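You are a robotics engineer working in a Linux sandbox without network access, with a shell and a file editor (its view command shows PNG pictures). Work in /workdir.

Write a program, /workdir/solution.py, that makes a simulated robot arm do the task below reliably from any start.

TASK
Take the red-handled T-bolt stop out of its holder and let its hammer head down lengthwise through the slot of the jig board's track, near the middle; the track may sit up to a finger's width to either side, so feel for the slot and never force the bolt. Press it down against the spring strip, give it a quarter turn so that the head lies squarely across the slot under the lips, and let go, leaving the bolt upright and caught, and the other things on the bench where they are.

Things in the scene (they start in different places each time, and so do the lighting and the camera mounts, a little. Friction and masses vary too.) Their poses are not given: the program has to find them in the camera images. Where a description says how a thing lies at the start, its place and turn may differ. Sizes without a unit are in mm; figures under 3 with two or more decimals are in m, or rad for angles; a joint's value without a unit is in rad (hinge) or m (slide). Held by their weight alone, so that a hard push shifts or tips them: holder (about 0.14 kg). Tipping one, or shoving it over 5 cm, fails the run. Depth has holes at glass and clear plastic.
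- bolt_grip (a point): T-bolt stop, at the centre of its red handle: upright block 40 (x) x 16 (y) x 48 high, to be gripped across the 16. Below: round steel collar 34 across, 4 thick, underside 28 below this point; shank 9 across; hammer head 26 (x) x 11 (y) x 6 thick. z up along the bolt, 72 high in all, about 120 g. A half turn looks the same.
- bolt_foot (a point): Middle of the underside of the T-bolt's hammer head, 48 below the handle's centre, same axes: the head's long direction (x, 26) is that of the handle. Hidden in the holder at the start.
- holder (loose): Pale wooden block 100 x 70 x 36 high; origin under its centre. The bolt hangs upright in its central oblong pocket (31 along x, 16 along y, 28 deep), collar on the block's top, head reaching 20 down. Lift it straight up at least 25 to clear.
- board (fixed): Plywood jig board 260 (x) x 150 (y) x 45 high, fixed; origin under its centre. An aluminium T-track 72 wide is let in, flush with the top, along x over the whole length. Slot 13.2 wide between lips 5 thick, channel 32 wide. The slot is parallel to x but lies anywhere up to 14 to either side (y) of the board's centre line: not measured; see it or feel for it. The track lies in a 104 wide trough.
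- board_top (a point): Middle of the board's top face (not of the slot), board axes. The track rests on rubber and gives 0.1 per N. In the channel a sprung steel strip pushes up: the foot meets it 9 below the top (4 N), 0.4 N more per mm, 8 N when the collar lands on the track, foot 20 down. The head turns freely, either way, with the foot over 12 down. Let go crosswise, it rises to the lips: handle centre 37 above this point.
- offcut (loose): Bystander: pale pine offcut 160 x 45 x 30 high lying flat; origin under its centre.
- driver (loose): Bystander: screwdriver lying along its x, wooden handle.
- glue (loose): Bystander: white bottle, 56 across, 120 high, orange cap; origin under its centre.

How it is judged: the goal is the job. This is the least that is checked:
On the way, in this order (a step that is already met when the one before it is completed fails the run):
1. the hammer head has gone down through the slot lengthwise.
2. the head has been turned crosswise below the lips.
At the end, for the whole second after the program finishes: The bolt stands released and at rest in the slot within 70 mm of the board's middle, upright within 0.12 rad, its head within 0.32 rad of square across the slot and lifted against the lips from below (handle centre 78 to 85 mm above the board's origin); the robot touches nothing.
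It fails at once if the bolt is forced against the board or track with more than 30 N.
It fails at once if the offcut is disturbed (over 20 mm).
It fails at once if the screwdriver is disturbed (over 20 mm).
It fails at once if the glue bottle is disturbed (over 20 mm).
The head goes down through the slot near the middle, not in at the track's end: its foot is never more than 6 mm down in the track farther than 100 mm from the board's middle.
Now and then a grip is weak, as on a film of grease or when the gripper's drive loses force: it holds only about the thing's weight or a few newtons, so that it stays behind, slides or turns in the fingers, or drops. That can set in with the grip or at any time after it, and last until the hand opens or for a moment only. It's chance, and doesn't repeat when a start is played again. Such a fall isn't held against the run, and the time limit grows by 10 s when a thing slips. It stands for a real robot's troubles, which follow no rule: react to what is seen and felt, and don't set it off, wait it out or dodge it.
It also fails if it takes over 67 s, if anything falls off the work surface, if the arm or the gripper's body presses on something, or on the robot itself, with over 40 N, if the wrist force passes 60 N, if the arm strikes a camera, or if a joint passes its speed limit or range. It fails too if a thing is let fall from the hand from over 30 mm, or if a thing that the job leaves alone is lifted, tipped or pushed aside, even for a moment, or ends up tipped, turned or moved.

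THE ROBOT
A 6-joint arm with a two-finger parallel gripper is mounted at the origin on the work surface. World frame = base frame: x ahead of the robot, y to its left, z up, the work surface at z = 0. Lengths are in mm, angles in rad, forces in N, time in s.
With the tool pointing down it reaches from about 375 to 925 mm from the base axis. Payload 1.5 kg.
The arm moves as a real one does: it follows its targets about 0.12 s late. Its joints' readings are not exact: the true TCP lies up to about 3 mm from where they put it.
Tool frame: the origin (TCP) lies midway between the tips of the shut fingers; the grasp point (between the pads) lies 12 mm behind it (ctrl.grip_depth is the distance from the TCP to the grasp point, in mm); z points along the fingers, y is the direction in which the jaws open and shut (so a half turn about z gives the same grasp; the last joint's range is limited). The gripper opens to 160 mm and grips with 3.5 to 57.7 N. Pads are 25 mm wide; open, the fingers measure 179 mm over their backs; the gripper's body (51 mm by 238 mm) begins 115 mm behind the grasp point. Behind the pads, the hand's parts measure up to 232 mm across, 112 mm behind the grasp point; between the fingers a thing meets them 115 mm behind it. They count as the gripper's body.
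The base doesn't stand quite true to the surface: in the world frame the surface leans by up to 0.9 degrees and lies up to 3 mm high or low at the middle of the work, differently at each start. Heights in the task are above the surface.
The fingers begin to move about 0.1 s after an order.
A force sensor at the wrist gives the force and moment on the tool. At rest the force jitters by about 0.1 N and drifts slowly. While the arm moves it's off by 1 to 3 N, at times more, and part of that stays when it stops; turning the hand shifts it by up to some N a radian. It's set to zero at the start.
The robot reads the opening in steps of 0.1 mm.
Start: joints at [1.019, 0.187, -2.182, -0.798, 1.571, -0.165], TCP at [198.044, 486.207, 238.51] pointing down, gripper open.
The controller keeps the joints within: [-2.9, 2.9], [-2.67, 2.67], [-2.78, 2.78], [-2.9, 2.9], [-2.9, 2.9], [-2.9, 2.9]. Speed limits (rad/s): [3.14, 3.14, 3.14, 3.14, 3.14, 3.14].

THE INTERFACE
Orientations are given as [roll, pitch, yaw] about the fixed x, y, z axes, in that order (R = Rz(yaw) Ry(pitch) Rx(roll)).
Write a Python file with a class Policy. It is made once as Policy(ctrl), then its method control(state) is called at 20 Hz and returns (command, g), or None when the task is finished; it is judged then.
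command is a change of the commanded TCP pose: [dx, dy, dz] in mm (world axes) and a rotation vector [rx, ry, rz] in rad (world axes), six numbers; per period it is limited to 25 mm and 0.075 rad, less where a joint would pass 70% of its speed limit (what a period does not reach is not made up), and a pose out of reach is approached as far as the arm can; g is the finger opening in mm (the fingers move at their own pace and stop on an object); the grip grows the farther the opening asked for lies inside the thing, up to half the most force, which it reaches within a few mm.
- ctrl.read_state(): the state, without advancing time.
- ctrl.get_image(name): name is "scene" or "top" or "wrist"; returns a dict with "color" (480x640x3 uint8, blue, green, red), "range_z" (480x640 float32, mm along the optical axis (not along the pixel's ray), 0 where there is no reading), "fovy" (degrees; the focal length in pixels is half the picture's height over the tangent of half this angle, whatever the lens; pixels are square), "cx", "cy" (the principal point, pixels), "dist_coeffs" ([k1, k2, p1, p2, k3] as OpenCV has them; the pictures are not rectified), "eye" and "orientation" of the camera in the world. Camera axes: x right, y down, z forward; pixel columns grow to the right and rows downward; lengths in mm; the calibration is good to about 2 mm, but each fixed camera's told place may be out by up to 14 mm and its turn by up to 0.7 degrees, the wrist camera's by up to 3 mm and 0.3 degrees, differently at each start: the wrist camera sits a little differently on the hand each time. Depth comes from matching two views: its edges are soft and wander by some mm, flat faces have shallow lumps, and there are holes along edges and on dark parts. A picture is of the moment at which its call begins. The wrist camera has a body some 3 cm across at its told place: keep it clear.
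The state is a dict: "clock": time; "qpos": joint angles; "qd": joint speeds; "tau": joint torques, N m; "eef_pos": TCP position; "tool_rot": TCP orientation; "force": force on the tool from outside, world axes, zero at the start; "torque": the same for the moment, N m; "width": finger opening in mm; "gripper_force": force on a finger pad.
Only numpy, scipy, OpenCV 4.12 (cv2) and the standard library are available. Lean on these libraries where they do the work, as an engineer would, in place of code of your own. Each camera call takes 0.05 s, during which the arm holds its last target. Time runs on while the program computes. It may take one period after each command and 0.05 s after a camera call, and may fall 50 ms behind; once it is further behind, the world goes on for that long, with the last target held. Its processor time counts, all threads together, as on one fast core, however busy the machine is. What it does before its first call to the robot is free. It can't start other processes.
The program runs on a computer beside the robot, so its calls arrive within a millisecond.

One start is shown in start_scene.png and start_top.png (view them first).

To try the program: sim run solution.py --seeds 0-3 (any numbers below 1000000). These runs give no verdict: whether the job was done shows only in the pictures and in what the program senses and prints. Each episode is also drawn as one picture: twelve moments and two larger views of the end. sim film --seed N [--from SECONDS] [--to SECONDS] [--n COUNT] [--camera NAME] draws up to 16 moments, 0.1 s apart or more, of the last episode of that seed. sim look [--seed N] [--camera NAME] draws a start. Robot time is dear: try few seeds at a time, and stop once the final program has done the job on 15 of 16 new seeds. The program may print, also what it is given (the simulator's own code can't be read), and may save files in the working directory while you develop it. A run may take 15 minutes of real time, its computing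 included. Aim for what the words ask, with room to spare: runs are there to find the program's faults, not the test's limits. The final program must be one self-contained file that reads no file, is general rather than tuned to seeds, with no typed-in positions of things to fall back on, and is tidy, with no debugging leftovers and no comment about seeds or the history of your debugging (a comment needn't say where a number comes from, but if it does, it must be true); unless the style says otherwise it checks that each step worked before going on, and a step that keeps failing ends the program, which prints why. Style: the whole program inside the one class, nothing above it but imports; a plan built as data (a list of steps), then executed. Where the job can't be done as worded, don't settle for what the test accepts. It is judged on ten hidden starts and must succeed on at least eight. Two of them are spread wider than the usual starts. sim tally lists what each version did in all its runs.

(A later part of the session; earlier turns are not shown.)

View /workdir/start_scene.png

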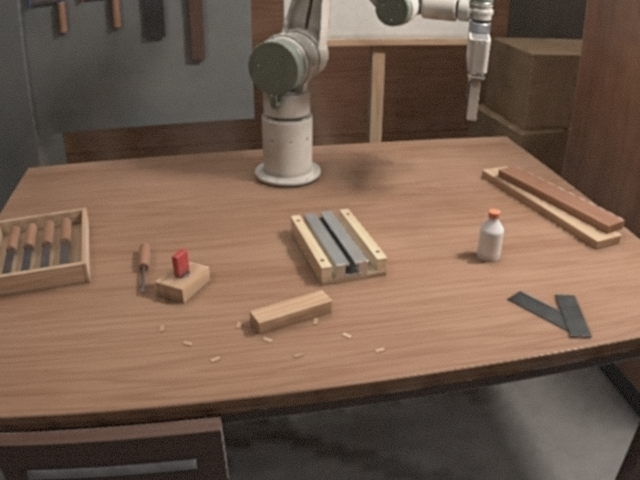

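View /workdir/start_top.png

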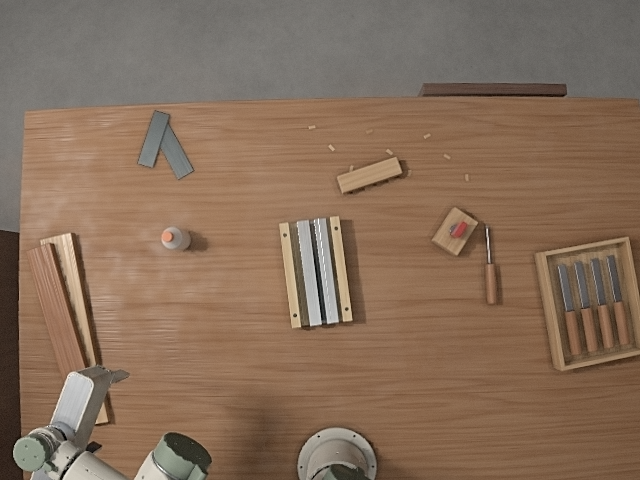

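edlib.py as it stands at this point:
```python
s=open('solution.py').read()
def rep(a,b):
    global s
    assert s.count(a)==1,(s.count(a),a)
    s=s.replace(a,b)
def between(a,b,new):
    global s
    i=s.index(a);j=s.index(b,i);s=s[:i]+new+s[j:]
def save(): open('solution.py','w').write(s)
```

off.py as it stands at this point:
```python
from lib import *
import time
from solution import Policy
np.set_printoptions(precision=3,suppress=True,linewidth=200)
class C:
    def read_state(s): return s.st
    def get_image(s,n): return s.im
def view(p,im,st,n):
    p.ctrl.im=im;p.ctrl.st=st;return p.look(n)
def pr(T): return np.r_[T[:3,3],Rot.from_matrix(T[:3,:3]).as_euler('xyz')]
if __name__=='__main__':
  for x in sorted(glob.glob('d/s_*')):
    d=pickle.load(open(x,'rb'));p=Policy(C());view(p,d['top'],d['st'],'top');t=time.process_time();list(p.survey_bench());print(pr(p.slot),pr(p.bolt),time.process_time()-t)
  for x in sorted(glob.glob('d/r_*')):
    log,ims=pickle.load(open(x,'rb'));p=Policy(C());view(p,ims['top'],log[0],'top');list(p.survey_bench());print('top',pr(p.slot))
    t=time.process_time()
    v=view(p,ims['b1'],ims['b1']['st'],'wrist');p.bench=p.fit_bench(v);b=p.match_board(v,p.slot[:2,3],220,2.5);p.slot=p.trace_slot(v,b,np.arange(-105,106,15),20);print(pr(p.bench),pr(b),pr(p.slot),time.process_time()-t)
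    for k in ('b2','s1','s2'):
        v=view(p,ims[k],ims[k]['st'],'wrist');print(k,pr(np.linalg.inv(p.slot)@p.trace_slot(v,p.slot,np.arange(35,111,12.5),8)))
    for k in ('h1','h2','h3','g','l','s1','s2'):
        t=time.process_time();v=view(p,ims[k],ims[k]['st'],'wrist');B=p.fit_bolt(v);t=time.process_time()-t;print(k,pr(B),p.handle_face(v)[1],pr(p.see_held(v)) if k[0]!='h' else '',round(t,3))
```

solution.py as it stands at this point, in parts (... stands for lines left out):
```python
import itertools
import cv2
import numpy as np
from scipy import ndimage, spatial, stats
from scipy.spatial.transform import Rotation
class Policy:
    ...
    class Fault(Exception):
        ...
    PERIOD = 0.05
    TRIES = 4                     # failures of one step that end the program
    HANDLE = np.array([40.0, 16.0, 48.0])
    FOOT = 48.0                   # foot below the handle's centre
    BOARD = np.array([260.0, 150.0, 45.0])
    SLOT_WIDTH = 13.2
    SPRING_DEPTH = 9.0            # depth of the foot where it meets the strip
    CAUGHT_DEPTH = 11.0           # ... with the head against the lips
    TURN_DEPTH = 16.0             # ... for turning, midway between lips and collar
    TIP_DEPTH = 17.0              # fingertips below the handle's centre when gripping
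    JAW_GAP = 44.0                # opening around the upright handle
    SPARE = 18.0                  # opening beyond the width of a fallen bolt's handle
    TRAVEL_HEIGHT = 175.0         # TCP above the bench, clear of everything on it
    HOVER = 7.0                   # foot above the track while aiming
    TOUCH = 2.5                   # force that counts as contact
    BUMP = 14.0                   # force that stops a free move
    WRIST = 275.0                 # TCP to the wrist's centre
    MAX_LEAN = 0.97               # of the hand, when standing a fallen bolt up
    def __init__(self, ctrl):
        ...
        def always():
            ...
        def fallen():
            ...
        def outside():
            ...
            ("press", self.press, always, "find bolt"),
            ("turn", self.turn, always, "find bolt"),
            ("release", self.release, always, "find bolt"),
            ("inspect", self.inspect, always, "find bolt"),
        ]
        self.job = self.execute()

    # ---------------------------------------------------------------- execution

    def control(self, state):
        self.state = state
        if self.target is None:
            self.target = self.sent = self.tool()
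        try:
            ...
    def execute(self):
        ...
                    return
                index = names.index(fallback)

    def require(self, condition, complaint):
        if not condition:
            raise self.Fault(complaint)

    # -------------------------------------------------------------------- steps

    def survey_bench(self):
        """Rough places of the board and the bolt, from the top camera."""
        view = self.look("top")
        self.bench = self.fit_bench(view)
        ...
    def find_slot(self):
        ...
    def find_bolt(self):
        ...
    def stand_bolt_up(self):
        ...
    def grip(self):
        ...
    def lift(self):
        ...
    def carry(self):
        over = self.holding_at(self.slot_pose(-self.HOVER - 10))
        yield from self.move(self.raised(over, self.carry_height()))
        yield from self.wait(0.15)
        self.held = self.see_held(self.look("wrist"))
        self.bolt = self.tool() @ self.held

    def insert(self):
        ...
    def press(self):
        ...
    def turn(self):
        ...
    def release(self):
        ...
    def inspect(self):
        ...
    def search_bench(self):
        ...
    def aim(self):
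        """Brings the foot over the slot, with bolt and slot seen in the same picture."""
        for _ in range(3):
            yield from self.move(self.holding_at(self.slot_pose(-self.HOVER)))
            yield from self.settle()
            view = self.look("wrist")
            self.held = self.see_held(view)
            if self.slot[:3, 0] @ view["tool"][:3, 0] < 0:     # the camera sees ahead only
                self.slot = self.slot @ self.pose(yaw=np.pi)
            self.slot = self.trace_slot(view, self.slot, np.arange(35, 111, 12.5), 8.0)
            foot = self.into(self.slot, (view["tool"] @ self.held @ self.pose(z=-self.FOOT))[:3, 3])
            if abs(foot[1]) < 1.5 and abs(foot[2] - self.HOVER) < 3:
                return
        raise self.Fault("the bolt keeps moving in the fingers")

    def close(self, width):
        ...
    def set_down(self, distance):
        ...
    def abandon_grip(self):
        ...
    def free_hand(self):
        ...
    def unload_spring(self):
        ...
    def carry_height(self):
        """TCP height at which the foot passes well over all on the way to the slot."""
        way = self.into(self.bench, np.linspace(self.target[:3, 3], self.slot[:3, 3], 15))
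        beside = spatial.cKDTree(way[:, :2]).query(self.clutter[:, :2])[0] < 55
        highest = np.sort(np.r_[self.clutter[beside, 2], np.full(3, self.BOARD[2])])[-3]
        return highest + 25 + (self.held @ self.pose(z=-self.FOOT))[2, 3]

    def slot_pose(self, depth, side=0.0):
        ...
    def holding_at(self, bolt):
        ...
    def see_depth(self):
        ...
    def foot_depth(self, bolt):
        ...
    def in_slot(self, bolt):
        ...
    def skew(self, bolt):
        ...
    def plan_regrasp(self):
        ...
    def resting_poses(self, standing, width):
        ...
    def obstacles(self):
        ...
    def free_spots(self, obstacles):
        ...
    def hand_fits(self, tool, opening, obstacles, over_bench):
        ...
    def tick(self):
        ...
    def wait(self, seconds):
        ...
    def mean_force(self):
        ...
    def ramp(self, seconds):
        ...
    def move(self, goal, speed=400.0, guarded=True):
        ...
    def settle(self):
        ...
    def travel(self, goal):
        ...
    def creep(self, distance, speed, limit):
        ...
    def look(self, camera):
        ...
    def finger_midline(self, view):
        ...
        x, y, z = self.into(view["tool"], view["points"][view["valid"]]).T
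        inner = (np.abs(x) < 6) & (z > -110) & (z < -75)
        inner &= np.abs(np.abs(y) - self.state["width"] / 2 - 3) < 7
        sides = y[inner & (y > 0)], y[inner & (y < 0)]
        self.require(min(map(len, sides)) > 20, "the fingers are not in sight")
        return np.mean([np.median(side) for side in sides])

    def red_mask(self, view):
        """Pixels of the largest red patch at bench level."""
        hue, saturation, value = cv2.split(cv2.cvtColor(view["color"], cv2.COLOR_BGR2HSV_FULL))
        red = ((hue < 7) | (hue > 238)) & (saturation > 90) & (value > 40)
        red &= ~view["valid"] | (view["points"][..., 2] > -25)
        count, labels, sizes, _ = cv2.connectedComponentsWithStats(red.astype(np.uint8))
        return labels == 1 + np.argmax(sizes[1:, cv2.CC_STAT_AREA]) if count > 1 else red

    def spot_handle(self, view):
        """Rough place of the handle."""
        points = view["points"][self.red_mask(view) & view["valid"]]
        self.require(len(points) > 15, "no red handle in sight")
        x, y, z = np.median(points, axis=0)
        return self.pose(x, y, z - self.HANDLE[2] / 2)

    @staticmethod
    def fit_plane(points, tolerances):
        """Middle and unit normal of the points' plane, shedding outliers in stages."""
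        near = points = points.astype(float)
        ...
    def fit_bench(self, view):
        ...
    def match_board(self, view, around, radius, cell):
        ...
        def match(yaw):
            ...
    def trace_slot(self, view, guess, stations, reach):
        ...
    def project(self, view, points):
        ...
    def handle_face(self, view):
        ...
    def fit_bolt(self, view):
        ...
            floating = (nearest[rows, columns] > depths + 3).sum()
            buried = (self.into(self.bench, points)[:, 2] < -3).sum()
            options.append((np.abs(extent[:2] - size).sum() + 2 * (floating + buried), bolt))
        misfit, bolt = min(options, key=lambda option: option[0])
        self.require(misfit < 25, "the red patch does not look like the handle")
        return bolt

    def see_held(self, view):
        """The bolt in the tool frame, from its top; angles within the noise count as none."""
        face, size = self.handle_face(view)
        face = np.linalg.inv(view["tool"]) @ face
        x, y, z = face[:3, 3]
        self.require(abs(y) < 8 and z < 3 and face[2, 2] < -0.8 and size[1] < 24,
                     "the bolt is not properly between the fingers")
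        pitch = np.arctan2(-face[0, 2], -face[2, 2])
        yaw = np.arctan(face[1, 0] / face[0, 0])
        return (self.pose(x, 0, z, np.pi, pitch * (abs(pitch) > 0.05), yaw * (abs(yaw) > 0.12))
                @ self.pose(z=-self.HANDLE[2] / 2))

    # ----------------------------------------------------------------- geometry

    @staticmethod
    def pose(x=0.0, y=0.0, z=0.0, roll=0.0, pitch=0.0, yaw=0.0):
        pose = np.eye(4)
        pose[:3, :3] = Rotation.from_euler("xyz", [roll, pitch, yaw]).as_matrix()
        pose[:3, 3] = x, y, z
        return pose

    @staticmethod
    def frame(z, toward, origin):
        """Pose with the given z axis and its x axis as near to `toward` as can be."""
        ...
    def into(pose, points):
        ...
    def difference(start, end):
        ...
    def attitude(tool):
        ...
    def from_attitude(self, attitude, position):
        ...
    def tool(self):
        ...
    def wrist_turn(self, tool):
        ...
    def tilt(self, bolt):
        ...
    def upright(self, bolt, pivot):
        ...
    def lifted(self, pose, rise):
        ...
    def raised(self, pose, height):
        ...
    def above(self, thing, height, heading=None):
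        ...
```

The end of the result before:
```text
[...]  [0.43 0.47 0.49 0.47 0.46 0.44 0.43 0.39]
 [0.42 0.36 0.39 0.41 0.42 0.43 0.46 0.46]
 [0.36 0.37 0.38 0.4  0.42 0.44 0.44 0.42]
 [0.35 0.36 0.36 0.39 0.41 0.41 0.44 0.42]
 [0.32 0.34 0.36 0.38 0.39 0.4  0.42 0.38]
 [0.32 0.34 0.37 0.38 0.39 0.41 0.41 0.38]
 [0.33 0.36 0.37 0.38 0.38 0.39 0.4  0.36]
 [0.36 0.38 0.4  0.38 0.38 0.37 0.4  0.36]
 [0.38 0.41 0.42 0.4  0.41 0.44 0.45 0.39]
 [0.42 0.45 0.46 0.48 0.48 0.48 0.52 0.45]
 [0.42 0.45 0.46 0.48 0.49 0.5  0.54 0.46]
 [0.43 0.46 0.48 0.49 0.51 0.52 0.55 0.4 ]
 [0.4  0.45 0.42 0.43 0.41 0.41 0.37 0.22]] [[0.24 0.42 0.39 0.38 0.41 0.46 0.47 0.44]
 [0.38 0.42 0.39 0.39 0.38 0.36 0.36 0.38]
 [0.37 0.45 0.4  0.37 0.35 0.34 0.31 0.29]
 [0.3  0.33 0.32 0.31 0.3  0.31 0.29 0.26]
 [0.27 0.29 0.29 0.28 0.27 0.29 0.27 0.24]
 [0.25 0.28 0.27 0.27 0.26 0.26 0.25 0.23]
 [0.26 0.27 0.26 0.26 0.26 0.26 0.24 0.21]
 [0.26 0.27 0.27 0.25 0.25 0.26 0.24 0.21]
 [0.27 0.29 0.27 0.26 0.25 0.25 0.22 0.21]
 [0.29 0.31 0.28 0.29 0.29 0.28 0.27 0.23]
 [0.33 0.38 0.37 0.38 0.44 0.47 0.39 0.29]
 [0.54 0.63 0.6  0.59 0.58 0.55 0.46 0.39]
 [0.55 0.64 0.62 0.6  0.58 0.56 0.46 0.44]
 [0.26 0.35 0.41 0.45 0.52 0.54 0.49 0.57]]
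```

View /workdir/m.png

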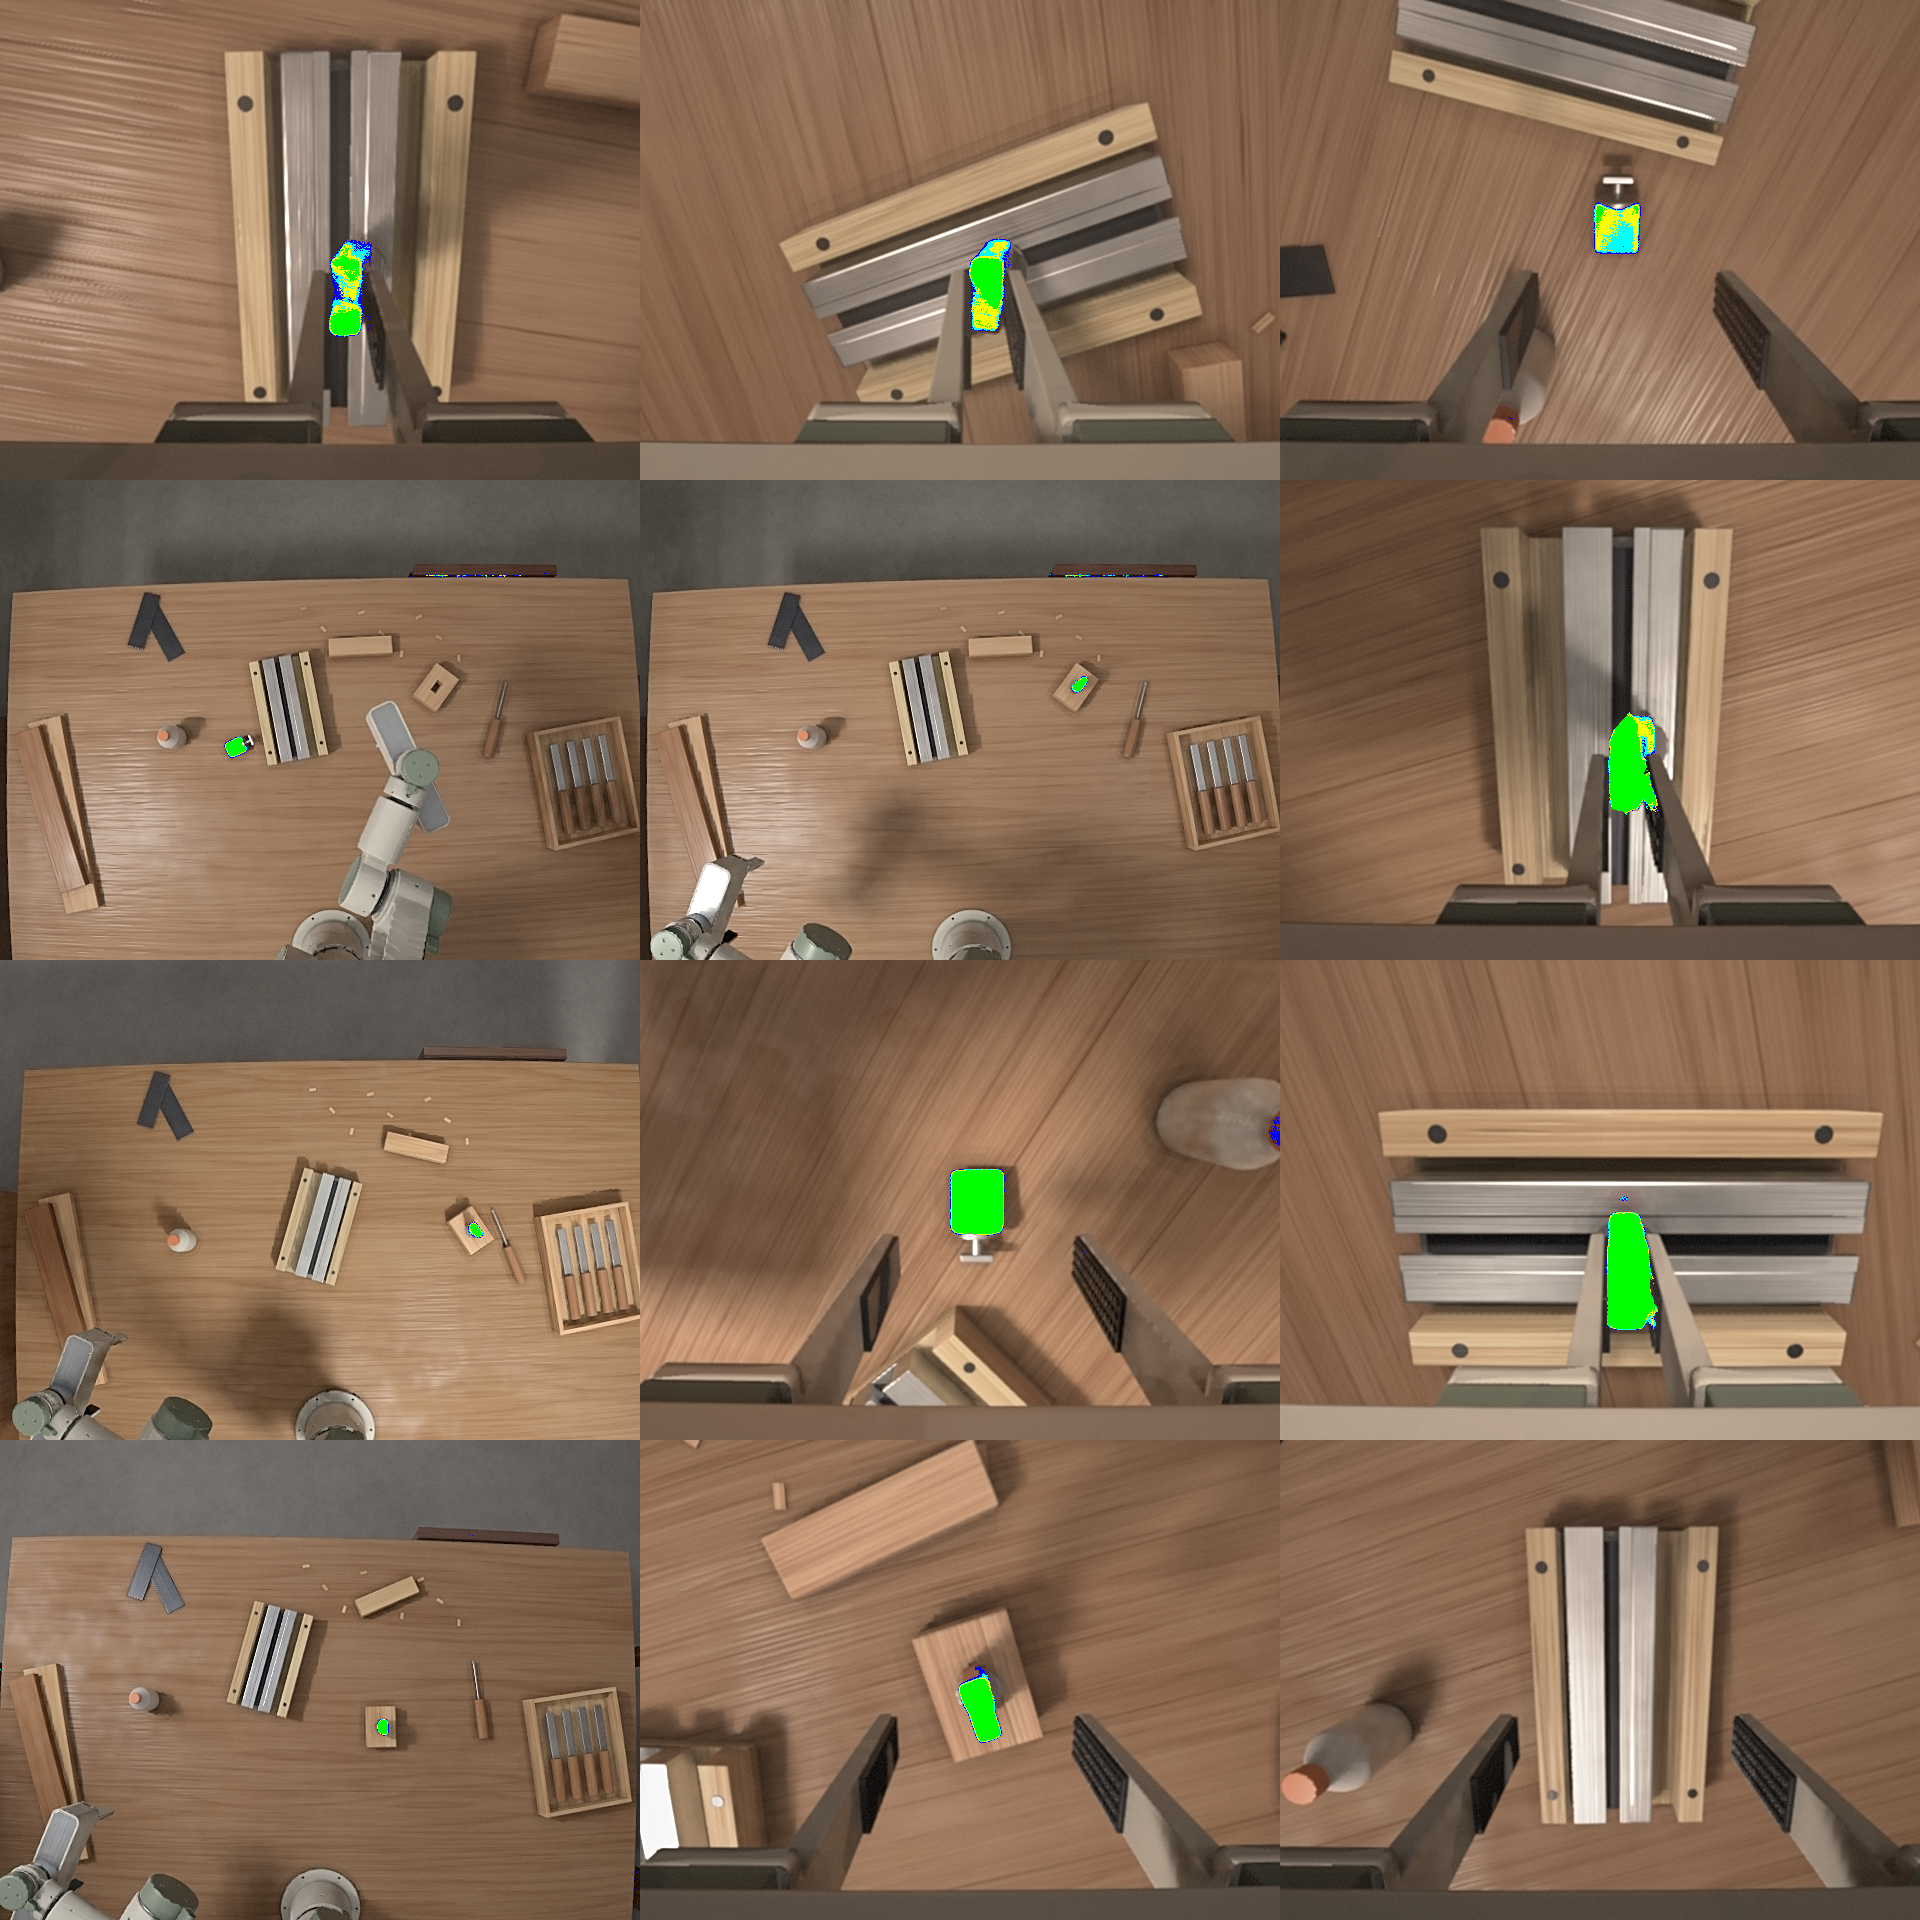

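```bash
cd /workdir; python3 - <<'E'
from edlib import *
between('    def red_mask(','    def spot_handle','''    def red_mask(self, view):
        """Pixels of the reddest patch; glare and shade shift the handle's hue toward the wood's."""
        colour = np.float32(cv2.GaussianBlur(view["color"], (3, 3), 0)) / 255
        hue, saturation, value = cv2.split(cv2.cvtColor(colour, cv2.COLOR_BGR2HSV))
        hue[hue > 180] -= 360
        red = (hue < 15) & (hue > -25) & (saturation > 0.22) & (value > 0.1)
        x, _, z = cv2.split(view["points"])
        on_bench = view["valid"] & (z > -25) & (x > 150) & (x < 1000)
        red &= on_bench | ~view["valid"]
        count, labels = cv2.connectedComponents(red.astype(np.uint8))
        redness = np.bincount(labels[red], ((14 - hue) * on_bench)[red], count)
        return (labels == redness.argmax()) & (redness.max() > 100)

''')
between('    def see_held','    # ------------------------------------------------------'+'----------- geometry','''    def see_held(self, view):
        """The bolt in the tool frame, from its top; angles within the noise count as none.

        It can only be rolled if just the fingertips hold it, or turned if the jaws gape.
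        """
        face, size = self.handle_face(view)
        face = np.linalg.inv(view["tool"]) @ face
        x, y, z = face[:3, 3]
        self.require(abs(y) < 8 and z < 3 and face[2, 2] < -0.8 and size[1] < 26,
                     "the bolt is not properly between the fingers")
        roll = np.arctan2(face[1, 2], -face[2, 2])
        pitch = np.arctan2(-face[0, 2], -face[2, 2])
        yaw = np.arctan(face[1, 0] / face[0, 0])
        top = self.pose(x, 0, z, np.pi + roll * (abs(roll) > 0.07 and z > -20),
                        pitch * (abs(pitch) > 0.05),
                        yaw * (self.state["width"] > self.HANDLE[1] + 2.5))
        return top @ self.pose(z=-self.HANDLE[2] / 2)

''')
rep("return highest + 25 +","return highest + 33 +")
rep("self.slot_pose(-self.HOVER - 10)","self.slot_pose(-self.HOVER)")
save()
E
cat > off4.py <<'E'
from off import *
for x in sorted(glob.glob('d/e_*')):
    log,ims=pickle.load(open(x,'rb'));p=Policy(C());print(x)
    for i,e in enumerate(ims):
        v=view(p,*e[:3]);w=e[1]['width']
        try:
            if e[2]=='top': print('  top',pr(p.spot_handle(v))[:3]);continue
            if e[3]=='find slot': p.bench=p.fit_bench(v);print('  red',p.red_mask(v).sum());continue
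            F,s=p.handle_face(v)
            if w>40: B=p.fit_bolt(v);print('  ',i,e[3],pr(B),s)
            elif i<12 or i%2: print('  ',i,e[3],'held',pr(p.see_held(v)),s,(np.linalg.inv(v['tool'])@F)[:2,2])
        except p.Fault as f: print('  ',i,e[3],'FAULT',f)
E
python3 off4.py
```

```text
d/e_14170133.pkl
  top [405.842 -55.233  39.978]
  red 798
   2 find bolt [414.521 -67.438  63.885   0.009   0.016   0.246] [36.555 14.364]
   3 find bolt [414.502 -66.593  64.29    0.019   0.008   0.257] [36.74  15.122]
   4 grip held [ -1.199   0.    -18.117   3.142   0.      0.   ] [39.001 14.9  ] [ 0.002 -0.027]
   5 lift held [ -0.897   0.    -17.972   3.142   0.      0.   ] [38.514 15.453] [0.002 0.001]
   6 carry held [ -0.746   0.    -18.066   3.142   0.      0.   ] [40.1   15.291] [0.   0.01]
   7 insert held [ -0.633   0.    -18.042   3.142   0.      0.   ] [38.316 15.257] [-0.002 -0.002]
   8 insert held [ -0.61    0.    -18.077   3.142   0.      0.   ] [38.853 15.075] [-0.005  0.023]
   9 press held [ -1.082   0.    -18.047   3.142   0.      0.   ] [38.937 15.211] [0.007 0.002]
   10 press held [ -0.396   0.    -23.288   3.142   0.      0.   ] [39.149 15.272] [-0.008 -0.013]
   11 press held [ -0.136   0.    -23.247   3.142   0.      0.   ] [38.902 15.053] [ 0.02  -0.011]
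   13 inspect [465.734 192.377  81.217  -0.043   0.002   1.848] [37.865 15.497]
d/e_14170249.pkl
  top [ 593.638 -153.977   48.861]
  red 0
   2 find bolt [ 584.925 -154.372   65.818    0.02     0.014    0.051] [38.624 15.546]
   3 find bolt [ 585.371 -154.41    65.736    0.036    0.019    0.053] [36.985 15.303]
   4 grip held [  0.342   0.    -16.867   3.142   0.      0.   ] [38.4   15.061] [0.005 0.037]
   5 lift held [  0.146   0.    -16.92    3.142   0.      0.   ] [38.125 15.022] [0.    0.019]
   6 carry held [  0.128   0.    -16.906   3.142   0.      0.   ] [39.048 15.087] [0.003 0.007]
   7 insert held [  1.057   0.    -16.828   3.142   0.      0.   ] [37.543 15.405] [0.024 0.015]
   8 insert held [  0.7     0.    -16.925   3.142   0.      0.   ] [37.1   15.057] [0.005 0.018]
   9 press held [  0.223   0.    -16.957   3.142   0.      0.   ] [38.148 15.152] [-0.003  0.081]
   10 press held [  2.958   0.    -16.887   3.142   0.      0.   ] [41.92  15.626] [0.008 0.033]
   11 turn held [  1.152   0.    -16.979   3.142   0.      0.   ] [36.775 15.461] [0.018 0.01 ]
   12 inspect [477.995 158.469  86.35   -0.014   0.01   -1.846] [36.436 16.6  ]
d/e_14170376.pkl
  top [ 469.574 -138.892   52.72 ]
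  red 0
   2 find bolt [ 457.146 -141.474   59.667    0.026   -0.008    0.017] [36.888 15.099]
   3 find bolt [ 456.776 -141.853   59.756    0.017    0.001    0.029] [35.986 15.157]
   4 grip held [  0.371   0.    -17.741   3.142   0.      0.   ] [37.782 17.325] [0.009 0.042]
   5 lift held [  0.316   0.    -17.833   3.142   0.      0.   ] [37.624 16.578] [-0.009  0.017]
   6 carry held [  2.714   0.    -17.632   3.142   0.      0.   ] [44.127 15.825] [ 0.01  -0.016]
   7 insert held [  2.566   0.    -17.581   3.142   0.      0.   ] [44.095 16.969] [0.005 0.02 ]
   8 insert held [  0.013   0.    -17.673   3.142   0.      0.   ] [39.094 15.466] [-0.008 -0.015]
   9 press held [  0.355   0.    -17.771   3.142   0.      0.   ] [38.114 16.812] [0.018 0.001]
   10 press held [  0.325   0.    -17.703   3.142   0.      0.   ] [38.246 16.609] [0.011 0.004]
   11 turn held [  0.035   0.    -17.704   3.142   0.      0.   ] [38.089 15.773] [-0.005  0.014]
   12 inspect [618.943 137.871  80.414  -0.005   0.009  -1.827] [38.642 15.931]
d/e_14209313.pkl
  top [ 538.475 -334.248   26.408]
  red 0
   2 find bolt [ 543.984 -338.286   55.24    -0.037    0.005   -0.587] [36.251 15.144]
   3 find bolt [ 543.798 -337.527   55.303    0.034    0.023   -0.627] [36.311 15.251]
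   4 grip held [  0.025   0.    -17.597   3.142   0.      0.   ] [37.967 15.448] [0.007 0.02 ]
   5 lift held [ -0.24    0.    -17.521   3.142   0.      0.   ] [38.51  15.728] [0.002 0.039]
   6 find bolt [574.645 -98.493   6.678   1.753  -0.013   2.97 ] [44.572 36.258]
   7 find bolt [574.845 -98.556   6.855   1.758  -0.012   3.01 ] [45.58  37.488]
   8 stand bolt up [586.432 -83.399   6.876   1.747  -0.002   2.979] [46.122 37.283]
   9 stand bolt up [586.236 -83.031   6.953   1.744   0.007   2.987] [45.053 36.897]
   10 stand bolt up [586.061 -82.691   6.794   1.731  -0.023   3.026] [46.127 35.886]
   11 stand bolt up [586.187 -83.122   7.057   1.742   0.002   3.011] [45.664 36.927]
   12 stand bolt up [586.434 -82.508   6.743   1.737  -0.026   3.003] [46.359 36.904]
   13 stand bolt up [586.571 -82.375   6.972   1.734  -0.002   2.972] [45.498 37.154]
   14 find bolt [586.477 -83.203   6.827   1.726  -0.041   3.042] [46.886 36.892]
   15 find bolt [586.291 -83.056   7.082   1.748  -0.006   2.99 ] [45.408 37.447]
d/e_14209326.pkl
  top [ 444.253 -243.581   54.281]
  red 0
   2 find bolt [ 456.105 -250.281   65.826    0.027    0.022    0.261] [36.49  13.057]
   3 find bolt [ 456.989 -249.688   65.73     0.048    0.009    0.26 ] [37.235 14.81 ]
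   4 grip held [  0.38    0.    -17.252   3.142   0.      0.   ] [37.698 14.946] [0.017 0.042]
   5 lift held [  0.437   0.    -17.358   3.142   0.      0.   ] [37.582 14.936] [0.011 0.038]
   6 find bolt [ 441.396 -162.582   14.383    1.737   -0.014   -2.875] [46.856 37.176]
   7 find bolt [ 441.12  -162.552   14.407    1.753    0.008   -2.859] [44.98  36.213]
   8 stand bolt up [ 490.707 -105.125   13.482    1.746   -0.03     2.973] [44.748 36.099]
   9 stand bolt up [ 489.808 -104.633   13.63     1.756   -0.011    2.963] [45.322 35.938]
   10 stand bolt up [ 489.32  -104.799   13.828    1.757   -0.007    2.921] [44.305 36.336]
   11 stand bolt up [ 489.062 -104.355   13.706    1.749   -0.012    2.922] [45.236 36.193]
   12 stand bolt up [ 489.14  -104.255   13.641    1.762   -0.003    2.964] [45.719 36.811]
   13 stand bolt up [ 488.986 -104.489   13.733    1.75    -0.       2.923] [44.574 36.06 ]
   14 find bolt [ 488.874 -104.441   13.707    1.762   -0.01     2.954] [45.068 36.634]
   15 find bolt [ 489.031 -104.079   13.496    1.757   -0.028    2.955] [44.868 36.32 ]
d/e_14355793.pkl
  top [ 550.115 -251.43    39.773]
  red 0
   2 find bolt [ 548.175 -248.015   61.068    0.037    0.009    0.102] [36.206 15.162]
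   3 find bolt [ 548.931 -248.012   61.095    0.048   -0.004    0.091] [37.787 15.886]
   4 grip held [ -0.008   0.    -17.44    3.142   0.      0.   ] [38.044 15.445] [0.006 0.   ]
   5 lift held [  0.32    0.    -17.573   3.142   0.      0.   ] [37.693 16.164] [0.007 0.018]
   6 find bolt [442.221  82.242  84.383   0.026  -0.008  -0.191] [43.993 17.389]
   7 find bolt [439.752  83.703  84.518   0.074   0.005  -0.238] [39.624 16.021]
   8 grip held [  1.586   0.    -17.688   3.142   0.      0.   ] [39.003 15.54 ] [0.01  0.024]
   9 press held [  0.966   0.    -17.762   3.142   0.      0.   ] [39.815 15.418] [-0.004  0.014]
   10 press held [  1.459   0.    -17.763   3.142   0.      0.   ] [38.601 15.741] [0.002 0.017]
   11 turn held [  1.865   0.    -17.653   3.142   0.      0.   ] [37.663 16.563] [-0.001  0.046]
   12 inspect [438.23   83.732  82.623   0.058   0.01    1.406] [36.669 15.108]
d/e_14355818.pkl
  top [ 522.953 -228.714   53.457]
  red 0
   2 find bolt [ 520.784 -225.067   62.98    -0.021   -0.004   -0.34 ] [36.452 14.879]
   3 find bolt [ 520.472 -224.11    63.184   -0.011    0.025   -0.318] [36.964 14.218]
   4 grip held [  1.008   0.    -17.632   3.142   0.      0.   ] [37.848 16.507] [ 0.008 -0.006]
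   5 lift held [  0.543   0.    -17.757   3.142   0.      0.   ] [38.242 15.359] [-0.009  0.01 ]
   6 find bolt [473.501  94.24   82.985   0.074  -0.01    0.187] [38.31  16.529]
   7 find bolt [477.837  95.635  83.042   0.059   0.034   0.195] [49.86  15.977]
   8 grip held [  1.893   0.    -17.53    3.142   0.      0.   ] [37.599 16.856] [ 0.019 -0.022]
   9 press held [  2.276   0.    -17.588   3.142   0.      0.   ] [38.649 15.781] [0.011 0.012]
   10 press held [  1.93    0.    -17.683   3.142   0.      0.   ] [37.91  15.683] [0.01  0.016]
   11 turn held [  1.497   0.    -17.784   3.142   0.      0.   ] [37.82  15.143] [ 0.007 -0.03 ]
   12 inspect [475.476  92.803  81.265  -0.048   0.018   1.752] [39.072 15.374]
d/e_14449917.pkl
  top [ 483.211 -341.971   51.728]
  red 0
  red 0
   3 find bolt [ 494.86  -341.473   60.281    0.066    0.014    0.586] [36.342 14.437]
   4 find bolt [ 496.005 -342.393   60.213    0.011    0.013    0.574] [36.108 14.302]
   5 grip held [  0.605   0.    -17.404   3.142   0.      0.   ] [37.5   15.836] [ 0.005 -0.024]
   6 lift held [  0.367   0.    -17.309   3.142   0.      0.   ] [37.984 17.197] [0.002 0.031]
   7 carry held [ 2.385  5.361 14.249  2.916  0.     0.   ] [38.081 19.432] [-0.024 -0.223]
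   8 insert held [ 2.393  5.361 14.401  2.916  0.     0.   ] [37.811 18.298] [-0.001 -0.223]
   9 insert held [ 2.469  4.773 14.58   2.941  0.     0.   ] [37.742 19.523] [-0.002 -0.199]
   10 insert held [ 3.545  5.727 14.508  2.901  0.     0.   ] [42.288 17.102] [ 0.017 -0.239]
   11 insert held [ 4.089  4.987 14.576  2.932  0.     0.   ] [40.272 19.787] [ 0.007 -0.208]
   13 insert held [ 2.527  4.884 14.502  2.937  0.     0.   ] [37.883 17.79 ] [ 0.002 -0.203]
   15 insert held [ 2.649  4.409 14.844  2.957  0.     0.   ] [38.26  18.072] [ 0.005 -0.184]
   17 insert held [ 4.568  4.27  14.649  2.963  0.     0.   ] [41.549 18.981] [ 0.02  -0.178]
   18 find bolt [515.437  61.603  47.861   1.903   0.066   2.748] [44.773 37.617]
   19 find bolt [515.92   61.867  47.916   1.912   0.018   2.786] [46.052 37.26 ]
   20 find bolt [513.799  60.227  47.619   1.899   0.069   2.717] [45.413 36.694]
   21 find bolt [513.399  59.887  48.017   1.893   0.059   2.696] [45.935 36.381]
   22 stand bolt up [373.445 234.655   5.165   1.761   0.027  -2.621] [46.83  35.414]
   23 stand bolt up [373.236 234.553   5.502   1.755   0.001  -2.577] [46.232 35.987]
d/e_14449920.pkl
  top [ 406.745 -114.397   44.928]
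  red 588
  red 581
   3 find bolt [ 408.017 -123.014   65.78     0.003   -0.002    0.603] [37.327 14.956]
   4 find bolt [ 407.911 -122.143   66.216    0.065   -0.012    0.609] [37.373 15.24 ]
   5 grip held [  0.031   0.    -17.716   3.142   0.      0.   ] [38.321 16.159] [-0.009  0.034]
   6 lift held [  0.371   0.    -17.678   3.142   0.      0.   ] [37.737 16.512] [0.01  0.036]
   7 carry held [-0.913  0.     9.269  3.142  0.     0.   ] [51.713 15.073] [ 0.012 -0.041]
   8 insert held [-6.769  0.     9.25   3.142  0.     0.   ] [37.88  15.427] [-0.001 -0.04 ]
   9 insert held [-6.973  0.     9.046  3.142  0.     0.   ] [39.373 15.45 ] [ 0.005 -0.027]
   10 insert held [-5.977  0.     9.412  3.142  0.     0.   ] [37.781 15.285] [ 0.024 -0.029]
   11 insert held [-7.046  0.     9.186  3.142  0.     0.   ] [38.88  15.464] [ 0.003 -0.06 ]
   13 press held [-6.771  0.     9.126  3.142  0.     0.   ] [38.735 15.431] [ 0.009 -0.034]
   15 turn held [-6.028  0.     9.116  3.142  0.     0.   ] [37.523 16.268] [-0.     0.008]
   16 inspect [605.801  92.697  83.739   0.011   0.013   1.372] [37.284 14.989]
d/e_14449950.pkl
  top [ 406.539 -273.563   39.364]
  red 0
  red 0
   3 find bolt [ 407.859 -277.261   62.968    0.007    0.017   -0.54 ] [36.321 14.175]
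   4 find bolt [ 407.667 -277.705   63.081   -0.025    0.01    -0.569] [37.277 14.242]
   5 grip held [  0.53    0.    -17.64    3.142   0.      0.   ] [37.772 15.465] [0.01  0.015]
   6 lift held [  0.381   0.    -17.792   3.142   0.      0.   ] [37.603 15.244] [-0.005  0.013]
   7 find bolt [509.555  91.633  53.155   1.565  -0.006  -3.112] [45.69 36.71]
   8 find bolt [509.287  91.52   52.993   1.561  -0.014   3.115] [45.953 37.561]
   9 stand bolt up [567.966 256.845  48.216   0.087  -0.015   0.393] [35.865 16.386]
   10 stand bolt up FAULT the red patch does not look like the handle
   11 grip held [ -1.206   0.    -17.265   3.142   0.      0.   ] [37.655 16.369] [0.008 0.017]
   13 carry held [ -1.213   0.    -17.342   3.142   0.      0.   ] [37.733 15.581] [ 0.005 -0.015]
   15 insert held [ -1.476   0.    -17.241   3.142   0.      0.   ] [39.162 14.975] [0.002 0.032]
   17 press held [ -0.91    0.    -17.387   3.142   0.      0.   ] [38.166 15.287] [0.003 0.044]
   19 inspect [523.409  65.851  81.362   0.046  -0.012   1.366] [38.618 15.331]
d/e_14450014.pkl
  top [ 667.02  -273.193   50.867]
  red 0
  red 0
   3 find bolt [ 653.707 -278.23    62.559   -0.034   -0.001   -0.66 ] [35.945 14.166]
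   4 find bolt [ 653.204 -278.349   62.705   -0.051   -0.003   -0.677] [36.454 14.133]
   5 grip held [ -0.029   0.    -16.966   3.142   0.      0.   ] [37.559 15.032] [0.005 0.025]
   6 lift held [  0.171   0.    -16.931   3.142   0.      0.   ] [37.223 14.995] [ 0.005 -0.011]
   7 carry held [ 1.181  3.977 15.012  2.975  0.     0.   ] [41.719 15.221] [ 0.014 -0.166]
   8 insert held [ 0.752  4.669 14.809  2.946  0.     0.   ] [36.604 16.156] [ 0.017 -0.195]
   9 insert held [ 1.144  3.991 14.885  2.975  0.     0.   ] [41.662 15.013] [ 0.01  -0.166]
   10 insert held [ 1.055  4.736 14.901  2.943  0.     0.   ] [36.915 15.844] [ 0.01  -0.197]
   11 find bolt [553.305 107.493  54.69    1.741  -0.015  -1.468] [45.057 38.119]
   12 find bolt [553.571 107.36   55.243   1.739  -0.     -1.428] [45.131 37.778]
   13 stand bolt up [511.814 229.309   9.892   1.748  -0.009  -2.694] [43.939 36.186]
  top [527.97  235.519  -8.662]
   15 stand bolt up [511.544 229.44   10.029   1.754  -0.034  -2.718] [44.823 36.361]
   16 find bolt [511.308 229.779  10.11    1.762  -0.029  -2.718] [44.935 35.494]
  top [527.75  235.347  -8.5  ]
   18 find bolt [511.365 229.386  10.088   1.758  -0.029  -2.745] [44.957 36.232]
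   19 find bolt [511.46  229.434  10.138   1.757  -0.038  -2.716] [44.014 35.505]
  top [527.853 235.329  -8.316]
   21 find bolt [511.751 229.498  10.033   1.741  -0.043  -2.745] [44.252 35.299]
   22 find bolt [510.918 229.602  10.004   1.761  -0.02   -2.718] [44.574 36.553]
   23 find bolt [510.934 229.426   9.833   1.777   0.011  -2.726] [45.018 36.181]
  top [527.82  235.45   -8.616]
   25 find bolt [511.457 229.41    9.891   1.758  -0.021  -2.75 ] [45.095 35.796]
   26 find bolt [511.065 229.271   9.972   1.753  -0.023  -2.709] [44.678 36.591]
   27 find bolt [511.487 229.42    9.939   1.782  -0.045  -2.717] [45.155 36.754]
  top [527.857 235.646 -10.182]
```

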